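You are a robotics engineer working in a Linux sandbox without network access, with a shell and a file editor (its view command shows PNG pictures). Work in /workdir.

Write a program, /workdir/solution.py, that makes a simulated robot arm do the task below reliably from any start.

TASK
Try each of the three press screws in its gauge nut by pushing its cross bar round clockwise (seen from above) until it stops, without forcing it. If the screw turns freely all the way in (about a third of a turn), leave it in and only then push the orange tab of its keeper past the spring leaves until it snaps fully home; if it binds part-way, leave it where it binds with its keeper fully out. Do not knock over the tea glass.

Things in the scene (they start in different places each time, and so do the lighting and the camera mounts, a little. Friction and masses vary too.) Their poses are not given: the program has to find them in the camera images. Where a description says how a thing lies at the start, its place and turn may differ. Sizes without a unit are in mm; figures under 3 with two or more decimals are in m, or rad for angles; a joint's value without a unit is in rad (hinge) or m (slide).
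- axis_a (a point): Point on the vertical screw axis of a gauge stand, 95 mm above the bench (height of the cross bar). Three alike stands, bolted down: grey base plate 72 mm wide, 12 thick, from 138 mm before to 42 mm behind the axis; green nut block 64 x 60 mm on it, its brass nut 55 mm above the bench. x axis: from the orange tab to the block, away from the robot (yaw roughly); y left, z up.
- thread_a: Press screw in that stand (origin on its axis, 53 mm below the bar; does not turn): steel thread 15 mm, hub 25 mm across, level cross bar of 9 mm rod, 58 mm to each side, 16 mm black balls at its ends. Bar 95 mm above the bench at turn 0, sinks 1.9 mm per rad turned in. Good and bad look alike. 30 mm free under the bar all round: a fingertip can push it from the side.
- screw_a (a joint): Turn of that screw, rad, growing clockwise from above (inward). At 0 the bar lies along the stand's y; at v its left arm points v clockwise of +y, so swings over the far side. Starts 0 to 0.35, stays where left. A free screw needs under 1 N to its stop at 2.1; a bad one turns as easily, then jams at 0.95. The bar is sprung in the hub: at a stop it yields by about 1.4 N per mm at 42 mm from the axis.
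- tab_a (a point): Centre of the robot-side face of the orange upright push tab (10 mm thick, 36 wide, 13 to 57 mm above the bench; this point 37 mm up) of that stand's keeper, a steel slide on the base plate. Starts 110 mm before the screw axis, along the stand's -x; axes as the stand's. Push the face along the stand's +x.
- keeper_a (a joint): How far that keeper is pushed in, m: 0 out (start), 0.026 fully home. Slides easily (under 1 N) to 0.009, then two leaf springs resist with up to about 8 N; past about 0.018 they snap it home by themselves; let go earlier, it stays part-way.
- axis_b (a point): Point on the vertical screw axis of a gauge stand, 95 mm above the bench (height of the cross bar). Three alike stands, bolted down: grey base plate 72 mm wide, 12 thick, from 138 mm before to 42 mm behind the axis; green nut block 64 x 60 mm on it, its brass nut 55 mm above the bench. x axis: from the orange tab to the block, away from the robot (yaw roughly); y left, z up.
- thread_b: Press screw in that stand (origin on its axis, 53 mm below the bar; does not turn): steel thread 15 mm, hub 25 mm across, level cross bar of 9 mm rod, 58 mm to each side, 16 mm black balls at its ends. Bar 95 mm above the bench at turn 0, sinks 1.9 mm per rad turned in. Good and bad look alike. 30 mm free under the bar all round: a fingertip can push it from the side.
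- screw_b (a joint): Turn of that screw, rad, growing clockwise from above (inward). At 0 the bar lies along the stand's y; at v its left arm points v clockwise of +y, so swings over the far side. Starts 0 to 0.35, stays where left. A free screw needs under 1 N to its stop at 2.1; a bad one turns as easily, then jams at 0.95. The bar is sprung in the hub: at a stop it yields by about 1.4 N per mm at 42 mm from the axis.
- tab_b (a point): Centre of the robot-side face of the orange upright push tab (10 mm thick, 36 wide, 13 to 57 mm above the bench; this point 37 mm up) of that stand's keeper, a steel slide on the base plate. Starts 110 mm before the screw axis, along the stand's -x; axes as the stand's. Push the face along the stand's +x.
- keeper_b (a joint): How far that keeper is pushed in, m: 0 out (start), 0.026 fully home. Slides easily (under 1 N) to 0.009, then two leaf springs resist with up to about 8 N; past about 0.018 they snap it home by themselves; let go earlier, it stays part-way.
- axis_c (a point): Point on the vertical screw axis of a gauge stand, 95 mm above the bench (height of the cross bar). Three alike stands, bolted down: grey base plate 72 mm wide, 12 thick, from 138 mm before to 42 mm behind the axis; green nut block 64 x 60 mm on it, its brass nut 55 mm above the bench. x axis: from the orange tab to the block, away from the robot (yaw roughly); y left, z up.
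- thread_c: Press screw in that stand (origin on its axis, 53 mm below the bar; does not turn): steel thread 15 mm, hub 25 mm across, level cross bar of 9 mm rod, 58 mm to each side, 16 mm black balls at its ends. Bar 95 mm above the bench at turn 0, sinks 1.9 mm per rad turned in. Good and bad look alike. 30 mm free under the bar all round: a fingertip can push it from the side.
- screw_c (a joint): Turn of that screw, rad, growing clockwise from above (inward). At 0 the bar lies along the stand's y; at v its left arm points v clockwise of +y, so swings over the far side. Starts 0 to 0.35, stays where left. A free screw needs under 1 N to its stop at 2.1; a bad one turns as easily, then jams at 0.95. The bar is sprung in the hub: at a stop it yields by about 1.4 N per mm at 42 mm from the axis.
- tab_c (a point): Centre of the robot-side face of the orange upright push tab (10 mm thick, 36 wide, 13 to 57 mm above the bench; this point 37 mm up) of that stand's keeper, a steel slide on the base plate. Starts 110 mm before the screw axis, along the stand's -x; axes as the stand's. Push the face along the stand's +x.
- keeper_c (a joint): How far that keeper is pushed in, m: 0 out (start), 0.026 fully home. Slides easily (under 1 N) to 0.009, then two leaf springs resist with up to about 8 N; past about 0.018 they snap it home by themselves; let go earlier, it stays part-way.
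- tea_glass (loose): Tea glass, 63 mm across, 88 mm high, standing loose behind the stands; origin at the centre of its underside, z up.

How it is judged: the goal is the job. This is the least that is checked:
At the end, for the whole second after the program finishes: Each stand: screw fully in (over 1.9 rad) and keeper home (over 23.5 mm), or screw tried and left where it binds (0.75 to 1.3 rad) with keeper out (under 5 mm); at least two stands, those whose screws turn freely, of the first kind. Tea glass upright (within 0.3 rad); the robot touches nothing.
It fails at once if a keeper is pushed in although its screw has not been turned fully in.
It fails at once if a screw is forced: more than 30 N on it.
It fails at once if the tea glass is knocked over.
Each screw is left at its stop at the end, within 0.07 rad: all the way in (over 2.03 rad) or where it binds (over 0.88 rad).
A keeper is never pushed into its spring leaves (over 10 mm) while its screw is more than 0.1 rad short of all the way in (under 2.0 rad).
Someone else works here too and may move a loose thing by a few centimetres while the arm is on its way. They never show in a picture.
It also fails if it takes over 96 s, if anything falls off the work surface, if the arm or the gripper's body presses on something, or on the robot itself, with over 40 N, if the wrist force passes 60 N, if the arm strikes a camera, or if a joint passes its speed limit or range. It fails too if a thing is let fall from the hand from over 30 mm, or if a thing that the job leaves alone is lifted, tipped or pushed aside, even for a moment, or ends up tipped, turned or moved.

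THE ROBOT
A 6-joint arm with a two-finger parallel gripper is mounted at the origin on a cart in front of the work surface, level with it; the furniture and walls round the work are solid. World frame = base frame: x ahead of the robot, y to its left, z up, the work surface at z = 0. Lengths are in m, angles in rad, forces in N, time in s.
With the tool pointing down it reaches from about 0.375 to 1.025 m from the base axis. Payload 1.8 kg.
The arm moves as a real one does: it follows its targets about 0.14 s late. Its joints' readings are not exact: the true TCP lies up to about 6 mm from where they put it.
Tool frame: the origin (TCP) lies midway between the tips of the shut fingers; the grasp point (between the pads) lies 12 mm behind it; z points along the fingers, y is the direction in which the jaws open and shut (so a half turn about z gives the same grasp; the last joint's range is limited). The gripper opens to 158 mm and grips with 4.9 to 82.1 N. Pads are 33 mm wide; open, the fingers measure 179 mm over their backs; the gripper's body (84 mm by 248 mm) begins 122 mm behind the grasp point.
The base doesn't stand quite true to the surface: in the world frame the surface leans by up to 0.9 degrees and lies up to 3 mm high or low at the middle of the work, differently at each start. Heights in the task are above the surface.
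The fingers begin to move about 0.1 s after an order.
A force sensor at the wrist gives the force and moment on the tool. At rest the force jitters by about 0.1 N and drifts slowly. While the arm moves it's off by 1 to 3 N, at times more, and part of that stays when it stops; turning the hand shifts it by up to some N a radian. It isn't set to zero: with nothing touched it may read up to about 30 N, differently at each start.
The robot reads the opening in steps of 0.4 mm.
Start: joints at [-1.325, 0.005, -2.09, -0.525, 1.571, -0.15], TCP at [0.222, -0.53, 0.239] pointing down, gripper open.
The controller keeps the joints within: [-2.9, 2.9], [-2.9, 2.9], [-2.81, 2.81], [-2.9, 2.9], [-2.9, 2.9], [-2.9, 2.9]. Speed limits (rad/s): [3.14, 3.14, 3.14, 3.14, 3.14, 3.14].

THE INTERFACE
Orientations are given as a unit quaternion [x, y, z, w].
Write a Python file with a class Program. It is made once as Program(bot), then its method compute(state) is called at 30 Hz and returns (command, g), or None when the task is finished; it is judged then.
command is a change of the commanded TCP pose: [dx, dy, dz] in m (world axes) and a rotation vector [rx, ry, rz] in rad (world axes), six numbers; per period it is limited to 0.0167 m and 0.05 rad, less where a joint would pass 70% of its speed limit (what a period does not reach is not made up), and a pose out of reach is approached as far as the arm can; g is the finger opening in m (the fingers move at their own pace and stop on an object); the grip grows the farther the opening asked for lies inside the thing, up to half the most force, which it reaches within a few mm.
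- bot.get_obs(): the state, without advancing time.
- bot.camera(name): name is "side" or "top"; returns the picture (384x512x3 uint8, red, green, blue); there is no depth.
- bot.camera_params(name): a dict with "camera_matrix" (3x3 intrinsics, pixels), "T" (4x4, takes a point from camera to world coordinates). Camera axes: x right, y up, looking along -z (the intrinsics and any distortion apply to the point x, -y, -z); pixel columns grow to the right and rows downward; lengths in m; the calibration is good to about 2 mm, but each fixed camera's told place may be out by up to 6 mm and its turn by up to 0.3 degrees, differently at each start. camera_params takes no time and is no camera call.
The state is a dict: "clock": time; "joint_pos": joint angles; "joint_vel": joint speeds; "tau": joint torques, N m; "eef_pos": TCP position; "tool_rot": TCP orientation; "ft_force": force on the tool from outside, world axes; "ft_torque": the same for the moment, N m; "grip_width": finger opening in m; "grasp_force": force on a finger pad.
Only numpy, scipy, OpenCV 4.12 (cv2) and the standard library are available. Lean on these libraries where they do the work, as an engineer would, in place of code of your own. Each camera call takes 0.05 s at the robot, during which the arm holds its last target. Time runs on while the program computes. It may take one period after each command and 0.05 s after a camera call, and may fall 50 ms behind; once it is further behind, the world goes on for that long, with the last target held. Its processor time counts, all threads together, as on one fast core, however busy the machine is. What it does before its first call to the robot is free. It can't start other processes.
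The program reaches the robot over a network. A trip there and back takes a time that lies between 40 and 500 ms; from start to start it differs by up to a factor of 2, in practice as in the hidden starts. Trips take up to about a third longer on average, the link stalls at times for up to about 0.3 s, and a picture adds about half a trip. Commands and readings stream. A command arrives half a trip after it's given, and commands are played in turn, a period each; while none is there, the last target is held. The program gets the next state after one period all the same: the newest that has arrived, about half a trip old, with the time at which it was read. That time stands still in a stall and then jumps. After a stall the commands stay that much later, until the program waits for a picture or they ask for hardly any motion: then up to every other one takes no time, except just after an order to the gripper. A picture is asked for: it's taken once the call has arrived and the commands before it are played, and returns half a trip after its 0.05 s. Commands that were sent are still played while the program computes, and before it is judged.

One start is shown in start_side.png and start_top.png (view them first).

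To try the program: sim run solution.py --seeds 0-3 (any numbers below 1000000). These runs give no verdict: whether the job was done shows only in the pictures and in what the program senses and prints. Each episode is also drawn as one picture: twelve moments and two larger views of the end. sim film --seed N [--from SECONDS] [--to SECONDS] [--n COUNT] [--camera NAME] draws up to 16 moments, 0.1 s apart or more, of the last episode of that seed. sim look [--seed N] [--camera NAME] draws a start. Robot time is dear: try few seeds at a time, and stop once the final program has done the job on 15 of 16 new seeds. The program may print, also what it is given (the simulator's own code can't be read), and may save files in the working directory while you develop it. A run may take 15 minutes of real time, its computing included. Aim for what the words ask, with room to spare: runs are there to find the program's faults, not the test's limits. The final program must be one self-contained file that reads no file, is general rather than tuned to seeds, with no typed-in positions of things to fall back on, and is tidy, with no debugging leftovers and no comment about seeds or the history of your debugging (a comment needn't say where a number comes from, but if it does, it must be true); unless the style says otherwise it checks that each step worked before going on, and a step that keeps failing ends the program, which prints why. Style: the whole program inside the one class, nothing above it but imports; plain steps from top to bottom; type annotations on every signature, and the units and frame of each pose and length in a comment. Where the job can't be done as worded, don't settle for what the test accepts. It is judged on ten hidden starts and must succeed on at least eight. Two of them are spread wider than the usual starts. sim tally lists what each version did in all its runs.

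View /workdir/start_side.png

View /workdir/start_top.png

```bash
cd /workdir; ls -la; sim --help; sim run --help; sim look --help; sim film --help; nproc; python3 -c "import cv2,scipy,numpy,sys;print(cv2.__version__,scipy.__version__,numpy.__version__,sys.version)"; python3 -c "import matplotlib"
```

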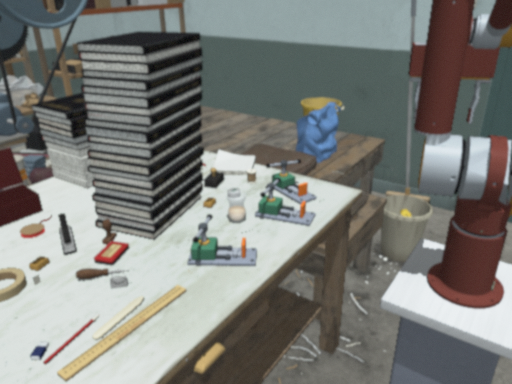

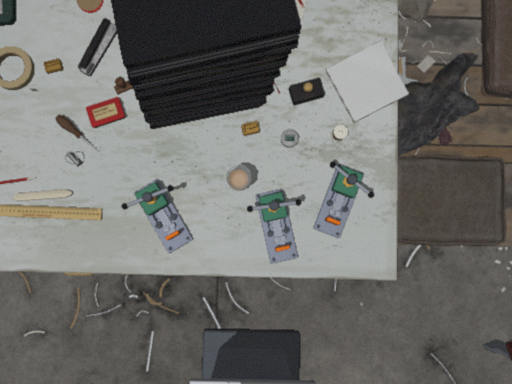

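```text
total 620
drwxr-xr-x  3 agent agent   4096 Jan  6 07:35 .
drwxr-xr-x 23 root  root    4096 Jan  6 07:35 ..
drwxr-xr-x  2 agent agent   4096 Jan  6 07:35 pics
-rw-r--r--  1 agent agent 296830 Jan  1  1970 start_side.png
-rw-r--r--  1 agent agent 322607 Jan  1  1970 start_top.png
usage: sim [-h] {run,look,film,tally} ...

positional arguments:
  {run,look,film,tally}

options:
  -h, --help            show this help message and exit
usage: sim run [-h] [--seeds SEEDS] [--film] program

positional arguments:
  program

options:
  -h, --help     show this help message and exit
  --seeds SEEDS
  --film
usage: sim look [-h] [--seed SEED] [--camera CAMERA]

options:
  -h, --help       show this help message and exit
  --seed SEED
  --camera CAMERA
usage: sim film [-h] [--seed SEED] [--from START] [--to STOP] [--n N]
                [--camera CAMERA]

options:
  -h, --help       show this help message and exit
  --seed SEED
  --from START
  --to STOP
  --n N
  --camera CAMERA
4
4.12.0 1.16.1 2.3.5 3.13.15 (main, Aug  5 2026, 12:25:43) [GCC 15.3.0]
Traceback (most recent call last):
  File "<string>", line 1, in <module>
    import matplotlib
ModuleNotFoundError: No module named 'matplotlib'
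```

```bash
cd /workdir; mkdir -p data; cat > grab.py <<'E'
import numpy as np, pickle, os, time
class Program:
    def __init__(self, bot):
        self.bot=bot
    def compute(self, s):
        b=self.bot
        d={'s':s}
        for c in('top','side'):
            d[c]=b.camera(c); d[c+'_p']=b.camera_params(c)
        d['top2']=b.camera('top')
        n=len(os.listdir('data'))
        print(s,b.get_obs()['clock'],d['top_p'],d['side_p'])
        pickle.dump(d,open('data/%d_%d.pk'%(time.time()*1000,n),'wb'))
        return None
E
time sim run grab.py --seeds 0-1; ls data pics; time sim look --seed 2; ls . pics
```

```text
seed 0: ran (1.75 s)
  peaks (forces smoothed over 0.04 s; joint_speed as a share of its limit): {'wrist_N': 2.65, 'joint_speed': 0.01}
  printed:
    {'clock': 0.0, 'joint_pos': array([-1.32435505,  0.0100405 , -2.0994348 , -0.51911428,  1.57093361,
           -0.15051134]), 'joint_vel': array([-3.63587773e-03,  1.51344501e-02, -3.08573521e-02,  2.11682121e-02,
           -6.58652899e-03,  6.41945631e-05]), 'tau': array([-1.22358906e-01, -2.45277142e+01,  2.41087581e+01, -5.34609345e+00,
           -1.05295186e-02,  4.86297341e-03]), 'eef_pos': array([ 0.22067178, -0.52359253,  0.22965338]), 'tool_rot': array([ 0.83260909, -0.5537747 , -0.0071946 , -0.00662825]), 'ft_force': array([  5.17885097,  10.06532435, -16.86653504]), 'ft_torque': array([ 0.31981075, -0.01788449,  0.0880457 ]), 'grasp_force': 0.0, 'grip_width': 0.158045} 0.4167 {'camera_matrix': array([[551.85562539,   0.        , 254.14181226],
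           [  0.        , 551.85562539, 197.86232581],
           [  0.        ,   0.        ,   1.        ]]), 'T': array([[ 0.0026878 ,  0.99847596, -0.05512292,  0.53106742],
           [-0.99997305,  0.00230705, -0.00696984,  0.02020941],
           [-0.00683205,  0.05514017,  0.99845525,  1.39961615],
           [ 0.        ,  0.        ,  0.        ,  1.        ]])} {'camera_matrix': array([[433.19264974,   0.        , 258.61943348],
           [  0.        , 433.19264974, 189.87696799],
           [  0.        ,   0.        ,   1.        ]]), 'T': array([[-0.83034203,  0.22942905, -0.50783307, -0.09341104],
           [-0.5569455 , -0.37199747,  0.74258305,  0.99082318],
           [-0.01854249,  0.89943326,  0.43666461,  0.66651749],
           [ 0.        ,  0.        ,  0.        ,  1.        ]])}
seed 1: ran (1.71 s)
  peaks (forces smoothed over 0.04 s; joint_speed as a share of its limit): {'wrist_N': 0.76, 'joint_speed': 0.0}
  printed:
    {'clock': 0.0, 'joint_pos': array([-1.32456732,  0.00557976, -2.09974224, -0.51867382,  1.57077327,
           -0.15050012]), 'joint_vel': array([-0.00524488,  0.00758513, -0.00826074,  0.00547679, -0.00302223,
            0.00181502]), 'tau': array([ 2.97479181e-01, -3.87239623e+01,  2.36248538e+01, -5.36151450e+00,
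            3.21668241e-02,  1.15701994e-02]), 'eef_pos': array([ 0.22052039, -0.52368004,  0.23190137]), 'tool_rot': array([ 0.83256131, -0.5538762 , -0.0058739 , -0.00532132]), 'ft_force': array([ 1.52971823, -9.51601756, -4.34711782]), 'ft_torque': array([0.02717915, 0.00252565, 0.0113603 ]), 'grasp_force': 0.0, 'grip_width': 0.158045} 0.3833 {'camera_matrix': array([[551.85562539,   0.        , 254.14181226],
           [  0.        , 551.85562539, 197.86232581],
           [  0.        ,   0.        ,   1.        ]]), 'T': array([[-0.01922998,  0.99964593, -0.01839056,  0.54777661],
           [-0.99979031, -0.01909676,  0.00739196,  0.02234775],
           [ 0.00703814,  0.01852885,  0.99980355,  1.3928738 ],
           [ 0.        ,  0.        ,  0.        ,  1.        ]])} {'camera_matrix': array([[433.19264974,   0.        , 258.61943348],
           [  0.        , 433.19264974, 189.87696799],
           [  0.        ,   0.        ,   1.        ]]), 'T': array([[-0.83987354,  0.25014822, -0.48170355, -0.06752007],
           [-0.54276579, -0.38016763,  0.7489178 ,  1.0019055 ],
           [ 0.00421236,  0.89044845,  0.45506463,  0.68599847],
           [ 0.        ,  0.        ,  0.        ,  1.        ]])}
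2 run
data:
1799220963837_0.pk
1799220963890_1.pk

pics:
picture: /workdir/pics/look_1.png
.:
data
grab.py
pics
start_side.png
start_top.png

pics:
look_1.png

real	0m7.827s
user	0m0.039s
sys	0m0.000s

real	0m2.955s
user	0m0.032s
sys	0m0.004s
```

```bash
cd /workdir; sim run grab.py --seeds 2-13 | grep -E "^seed"; cat > v.py <<'E'
import pickle,glob,cv2,numpy as np
fs=sorted(glob.glob('data/*.pk'))
D=[pickle.load(open(f,'rb')) for f in fs]
for c in('top','side'):
    ims=[d[c][:,:,::-1] for d in D[:12]]
    cv2.imwrite(f'pics/m_{c}.png',np.vstack([np.hstack(ims[i:i+3]) for i in range(0,12,3)]))
d=D[0]
cv2.imwrite('pics/z.png',cv2.resize(d['top'][130:300,100:400,::-1],None,fx=5,fy=5,interpolation=cv2.INTER_CUBIC))
cv2.imwrite('pics/zs.png',cv2.resize(d['side'][140:290,150:370,::-1],None,fx=6,fy=6,interpolation=cv2.INTER_CUBIC))
print([d['s']['clock'] for d in D], np.std(d['top'].astype(float)-d['top2']))
E
python3 v.py; ls pics
```

View /workdir/pics/m_top.png

View /workdir/pics/m_side.png

View /workdir/pics/z.png

View /workdir/pics/zs.png

```text
seed 2: ran (1.77 s)
seed 3: ran (1.75 s)
seed 4: ran (1.82 s)
seed 5: ran (1.79 s)
seed 6: ran (1.74 s)
seed 7: ran (1.72 s)
seed 8: ran (1.77 s)
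seed 9: ran (1.79 s)
seed 10: ran (1.72 s)
seed 11: ran (1.73 s)
seed 12: ran (1.87 s)
seed 13: ran (1.87 s)
[0.0, 0.0, 0.0, 0.0, 0.0, 0.0, 0.0, 0.0, 0.0, 0.0, 0.0, 0.0, 0.0, 0.0] 3.4393334276526146
look_1.png
m_side.png
m_top.png
z.png
zs.png
```

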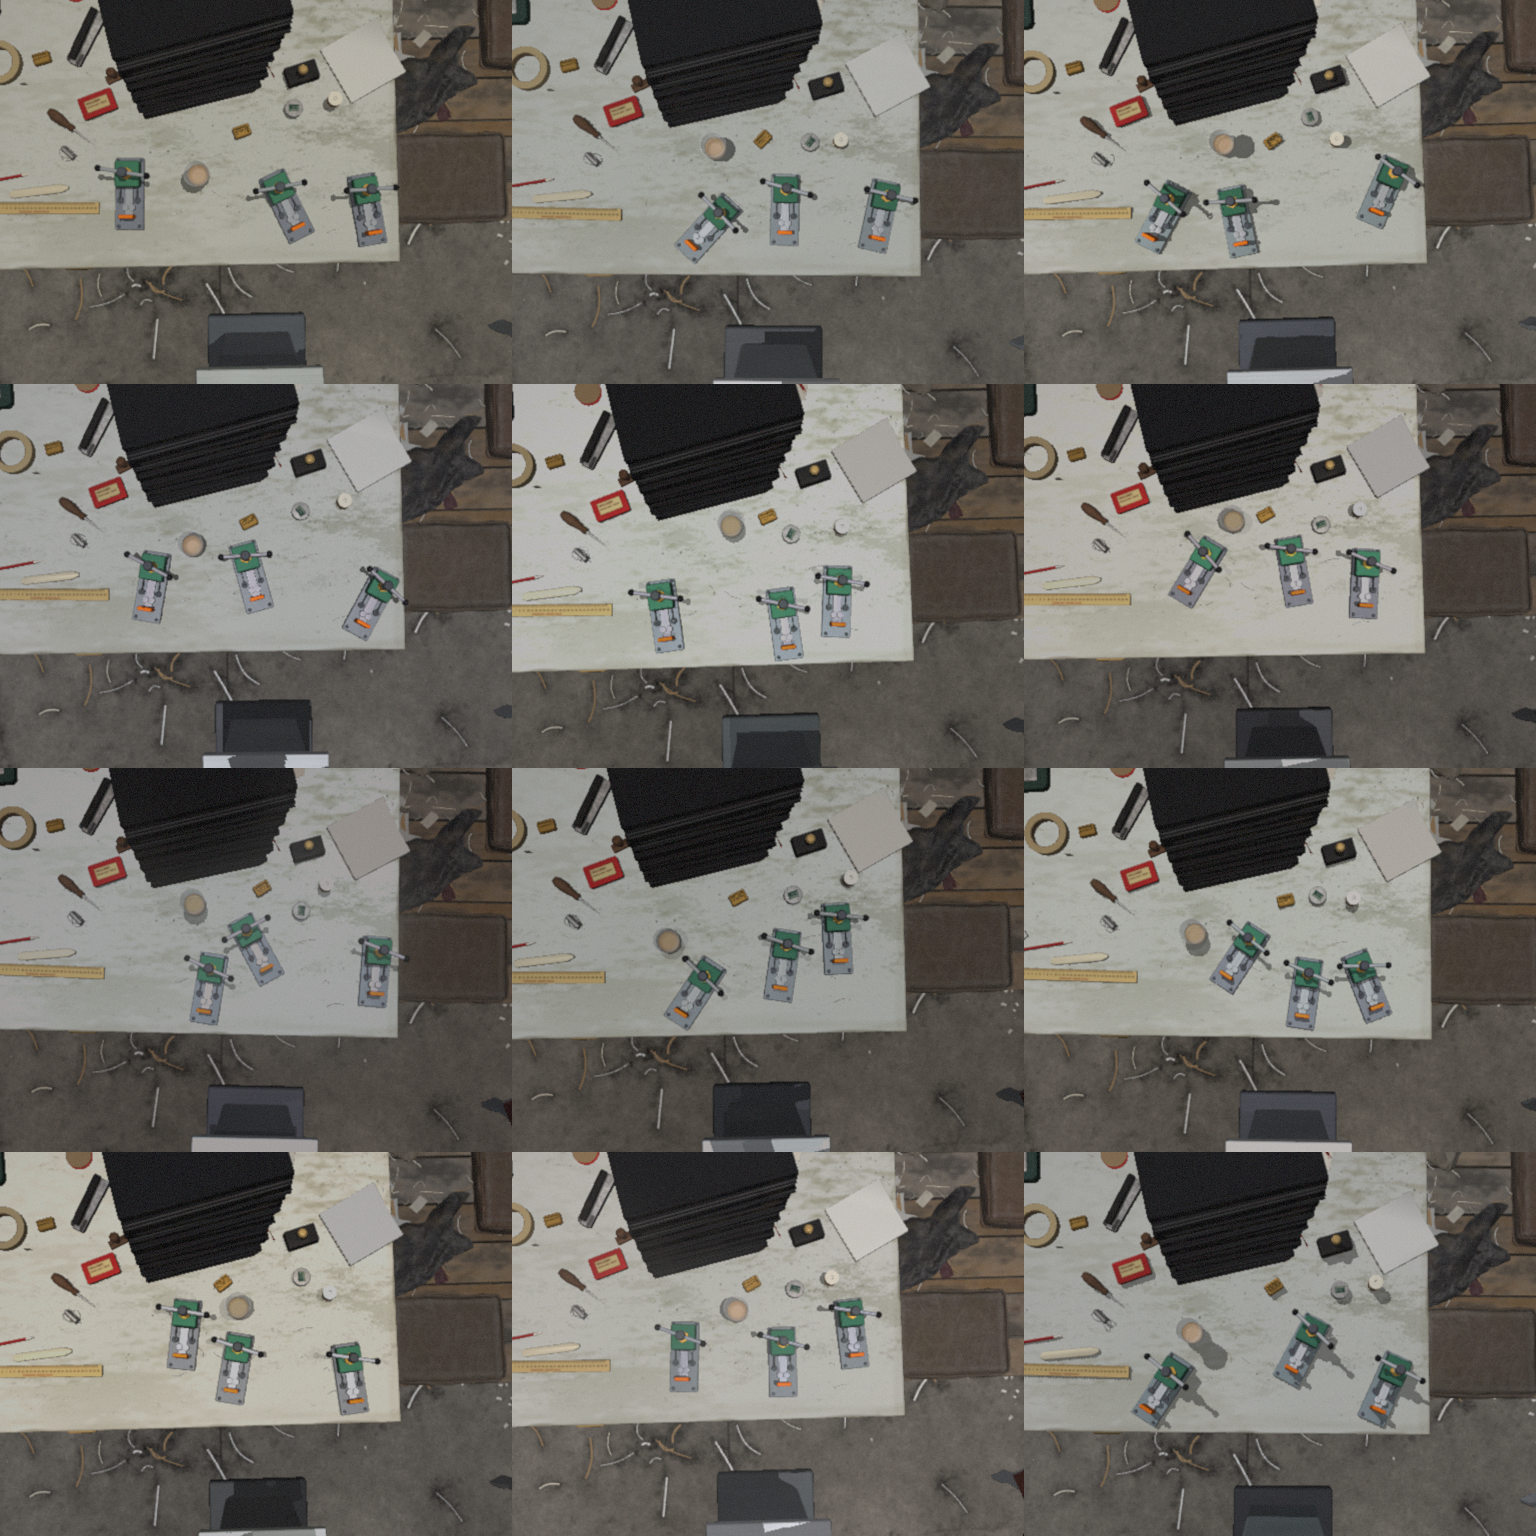

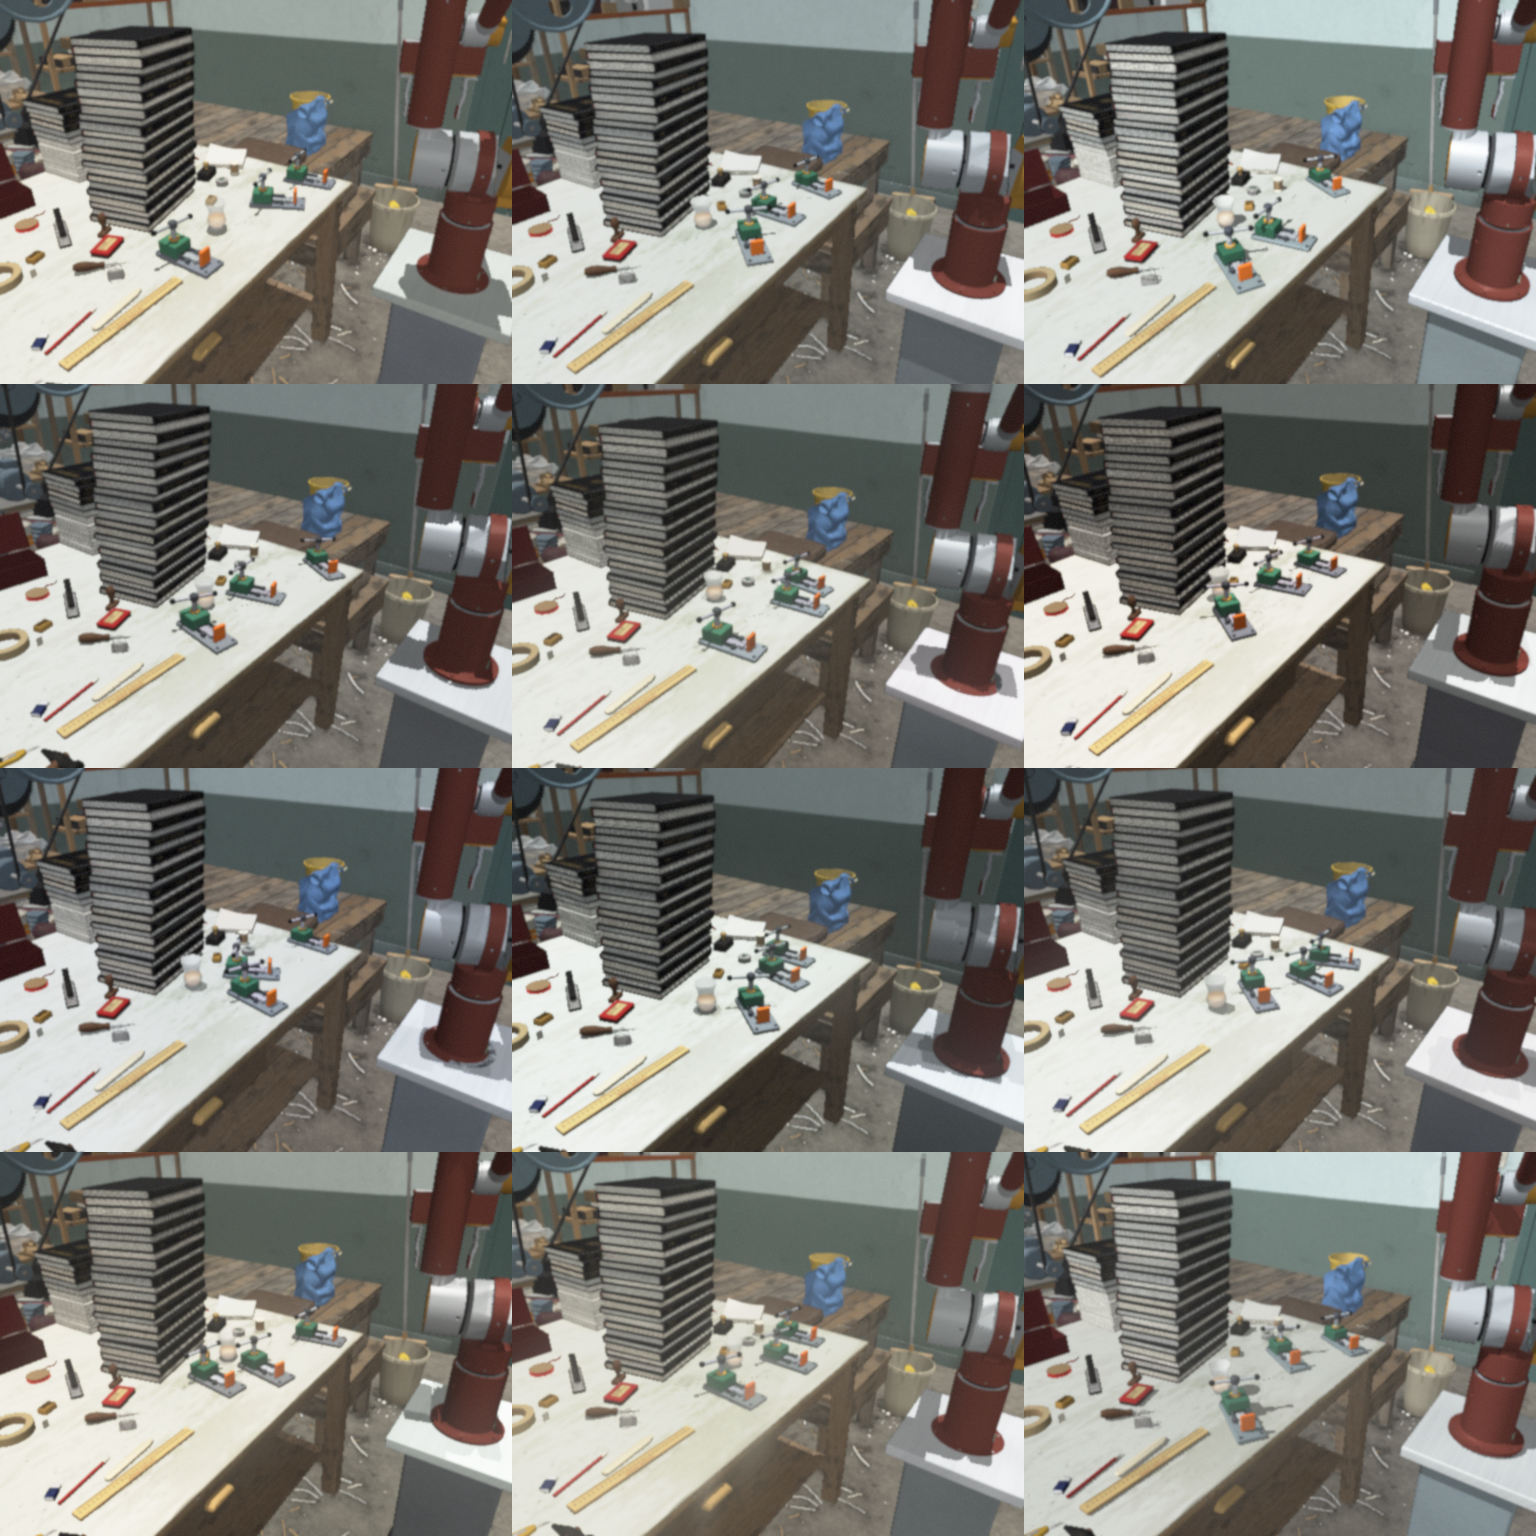

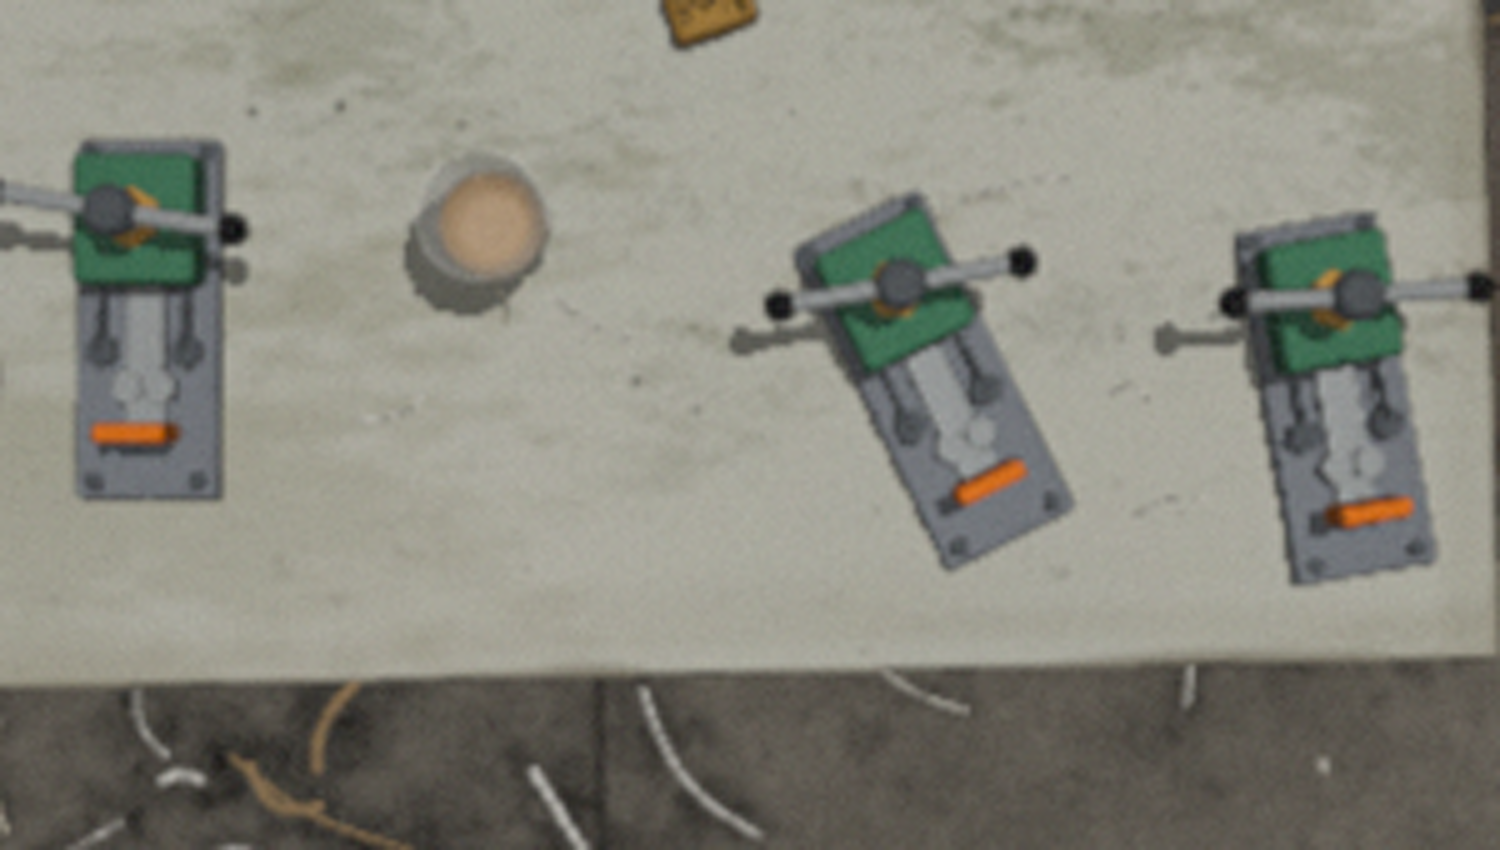

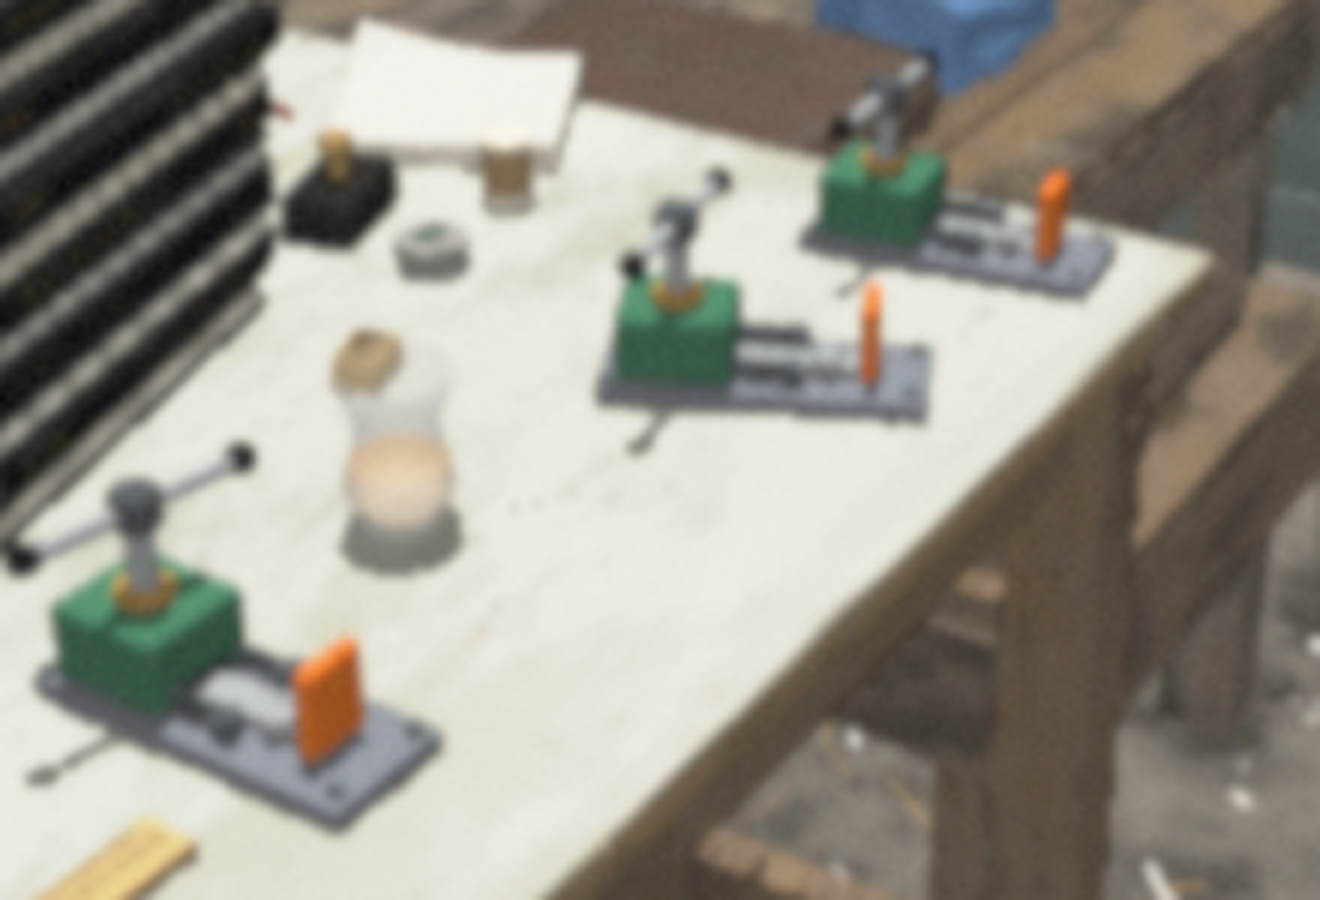

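```bash
cd /workdir; mkdir -p d2; cat > probe.py <<'E'
import numpy as np, pickle, os, time
from scipy.spatial.transform import Rotation as R
class Program:
    def __init__(self, bot):
        self.bot=bot; self.gen=self.run(); self.log=[]; self.pics=[]
    def compute(self, s):
        self.s=s
        if not self.log: self.p=s['eef_pos'].copy(); self.r=R.from_quat(s['tool_rot'])
        self.log.append((s,self.p.copy()))
        return next(self.gen,None)
    def move(self,p,r,T,g=0):
        n=int(T*30); p0=self.p.copy(); dr=(r*self.r.inv()).as_rotvec(); u0=0
        for i in range(1,n+1):
            t=i/n;u=t*t*(3-2*t); d=(np.array(p)-p0)*(u-u0); self.p+=d
            yield np.r_[d,dr*(u-u0)],g
            u0=u
        self.r=r
        for i in range(24): yield np.zeros(6),g
        print(self.s['clock'],self.p,self.s['eef_pos']-self.p,(R.from_quat(self.s['tool_rot'])*r.inv()).as_rotvec(),self.s['joint_pos'].round(2),self.s['ft_force'].round(1),self.s['grip_width'])
        self.pics.append({'s':self.s,**{c:self.bot.camera(c) for c in('top','side')},**{c+'_p':self.bot.camera_params(c) for c in('top','side')}})
    def run(self):
        D=R.from_rotvec([np.pi,0,0])
        yield from self.move([.45,-.35,.22],R.from_euler('z',-.6)*D,1.5)
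        yield from self.move([.5,0.,.16],D,2)
        yield from self.move([.5,0.2,.16],R.from_euler('z',.9)*D,2)
        yield from self.move([.5,0.2,.16],R.from_euler('z',-.6)*D,2)
        yield from self.move([.55,0.,.16],R.from_euler('y',-.6)*D,2)
        yield from self.move([.38,0.,.2],D,2)
        pickle.dump((self.log,self.pics),open('d2/probe.pk','wb'))
E
sim run probe.py --seeds 0; cat > v2.py <<'E'
import pickle,cv2,numpy as np
log,P=pickle.load(open('d2/probe.pk','rb'))
cv2.imwrite('pics/a.png',np.vstack([np.hstack([p[c][:,:,::-1] for p in P[i:i+3]]) for c in('top','side') for i in(0,3)]))
cv2.imwrite('pics/b.png',np.hstack([cv2.resize(P[i]['side'][20:240,160:330,::-1],None,fx=4,fy=4,interpolation=cv2.INTER_CUBIC) for i in(2,3)]))
for s,p in log[60:140:3]: print(round(s['clock'],3),p.round(4),s['eef_pos'].round(4),s['ft_force'].round(1))
E
python3 v2.py
```

View /workdir/pics/a.png

View /workdir/pics/b.png

```text
seed 0: ran (19.4 s)
  peaks (forces smoothed over 0.04 s; joint_speed as a share of its limit): {'wrist_N': 3.36, 'joint_speed': 0.41}
  printed:
    2.2667 [ 0.45 -0.35  0.22] [ 0.00123444 -0.00703708  0.00880788] [-0.01348381 -0.01399434 -0.00086225] [-0.82  0.01 -2.12 -0.58  1.57 -0.22] [  4.4  10.5 -18.4] 0.000365
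    5.3667 [5.00000000e-01 6.77626358e-18 1.60000000e-01] [ 0.0016116  -0.00694135  0.0088968 ] [-0.00297426 -0.01945299 -0.00056618] [-0.19 -0.05 -2.36 -0.76  1.57 -0.19] [  4.3  10.1 -18.2] 0.000365
    8.4667 [0.5  0.2  0.16] [ 0.00163633 -0.00690616  0.00886962] [ 0.01325432 -0.01462882 -0.00045951] [ 0.2   0.03 -2.28 -0.76  1.58 -0.7 ] [  3.9   9.4 -18. ] 0.000365
    11.5667 [0.5  0.2  0.16] [ 0.00166255 -0.00651787  0.00892685] [-0.01325703 -0.01433937  0.00016186] [ 0.22  0.03 -2.27 -0.75  1.55  0.82] [  4.3  10.5 -18.3] 0.000365
    14.6667 [ 5.50000000e-01 -3.67002435e-17  1.60000000e-01] [ 0.00165009 -0.00679119  0.0089486 ] [-0.00262972 -0.0194688  -0.0019638 ] [-0.25  0.37 -2.68 -2.09  1.71 -0.2 ] [  4.3  10.  -18.4] 0.000365
    17.7667 [3.80000000e-01 4.23102735e-33 2.00000000e-01] [ 0.00148451 -0.00690184  0.00879677] [-0.00311033 -0.01938593 -0.0004912 ] [-0.25 -0.48 -2.53 -0.5   1.57 -0.25] [  3.8  10.  -18.5] 0.000365
seed 0 drawn, picture: /workdir/pics/film_15_0.png
1 run
1.967 [ 0.45 -0.35  0.22] [ 0.4511 -0.3569  0.2287] [  4.6  10.5 -18.4]
2.067 [ 0.45 -0.35  0.22] [ 0.4511 -0.357   0.2288] [  4.6  10.4 -18.5]
2.167 [ 0.45 -0.35  0.22] [ 0.4512 -0.357   0.2288] [  4.4  10.6 -18.5]
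2.267 [ 0.45 -0.35  0.22] [ 0.4512 -0.357   0.2288] [  4.4  10.5 -18.4]
2.667 [ 0.4504 -0.3475  0.2196] [ 0.4516 -0.3566  0.2288] [  4.3  10.5 -18.4]
2.767 [ 0.4514 -0.3402  0.2183] [ 0.4517 -0.3564  0.2288] [  4.4  10.6 -18.6]
2.867 [ 0.453  -0.3287  0.2164] [ 0.4535 -0.355   0.2291] [  4.2   9.5 -17.9]
2.967 [ 0.4552 -0.3136  0.2138] [ 0.4547 -0.3484  0.2274] [  4.5   9.6 -17.5]
3.067 [ 0.4578 -0.2953  0.2106] [ 0.4554 -0.3355  0.2242] [  4.1  10.2 -18.4]
3.167 [ 0.4608 -0.2744  0.207 ] [ 0.4575 -0.3202  0.2223] [  3.9   9.8 -18.6]
3.267 [ 0.4641 -0.2514  0.2031] [ 0.46   -0.3018  0.2196] [  4.6   9.8 -17.6]
3.367 [ 0.4676 -0.2268  0.1989] [ 0.4629 -0.2809  0.2161] [  4.2   9.2 -18.3]
3.467 [ 0.4713 -0.2012  0.1945] [ 0.4662 -0.2581  0.2124] [  4.2  10.  -18.3]
3.567 [ 0.475 -0.175  0.19 ] [ 0.4698 -0.2336  0.2084] [  4.4   9.  -18.3]
3.667 [ 0.4787 -0.1488  0.1855] [ 0.4735 -0.2081  0.2041] [  3.9  10.1 -18.5]
3.767 [ 0.4824 -0.1232  0.1811] [ 0.4772 -0.1821  0.1997] [  4.4   9.8 -17.9]
3.867 [ 0.4859 -0.0986  0.1769] [ 0.481  -0.156   0.1954] [  4.9  10.6 -18.6]
3.967 [ 0.4892 -0.0756  0.173 ] [ 0.4846 -0.1304  0.191 ] [  4.   10.3 -18.7]
4.067 [ 0.4922 -0.0547  0.1694] [ 0.488  -0.1059  0.1876] [  4.2  10.  -17.5]
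4.167 [ 0.4948 -0.0364  0.1662] [ 0.4921 -0.083   0.1859] [  4.    9.3 -17.8]
4.267 [ 0.497  -0.0213  0.1636] [ 0.4951 -0.0621  0.1827] [  4.3   9.9 -18. ]
4.367 [ 0.4986 -0.0098  0.1617] [ 0.4975 -0.0437  0.1795] [  3.5  10.9 -18.8]
4.467 [ 0.4996 -0.0025  0.1604] [ 0.4997 -0.0284  0.1769] [  4.   11.4 -18.9]
4.567 [0.5  0.   0.16] [ 0.5011 -0.0169  0.174 ] [  4.7  10.9 -18.6]
4.667 [0.5  0.   0.16] [ 0.5015 -0.0097  0.1712] [  4.2  10.4 -18.9]
4.767 [0.5  0.   0.16] [ 0.5017 -0.007   0.1699] [  3.9  10.1 -18.5]
4.867 [0.5  0.   0.16] [ 0.5018 -0.0066  0.1693] [  4.1  10.1 -18.2]
```

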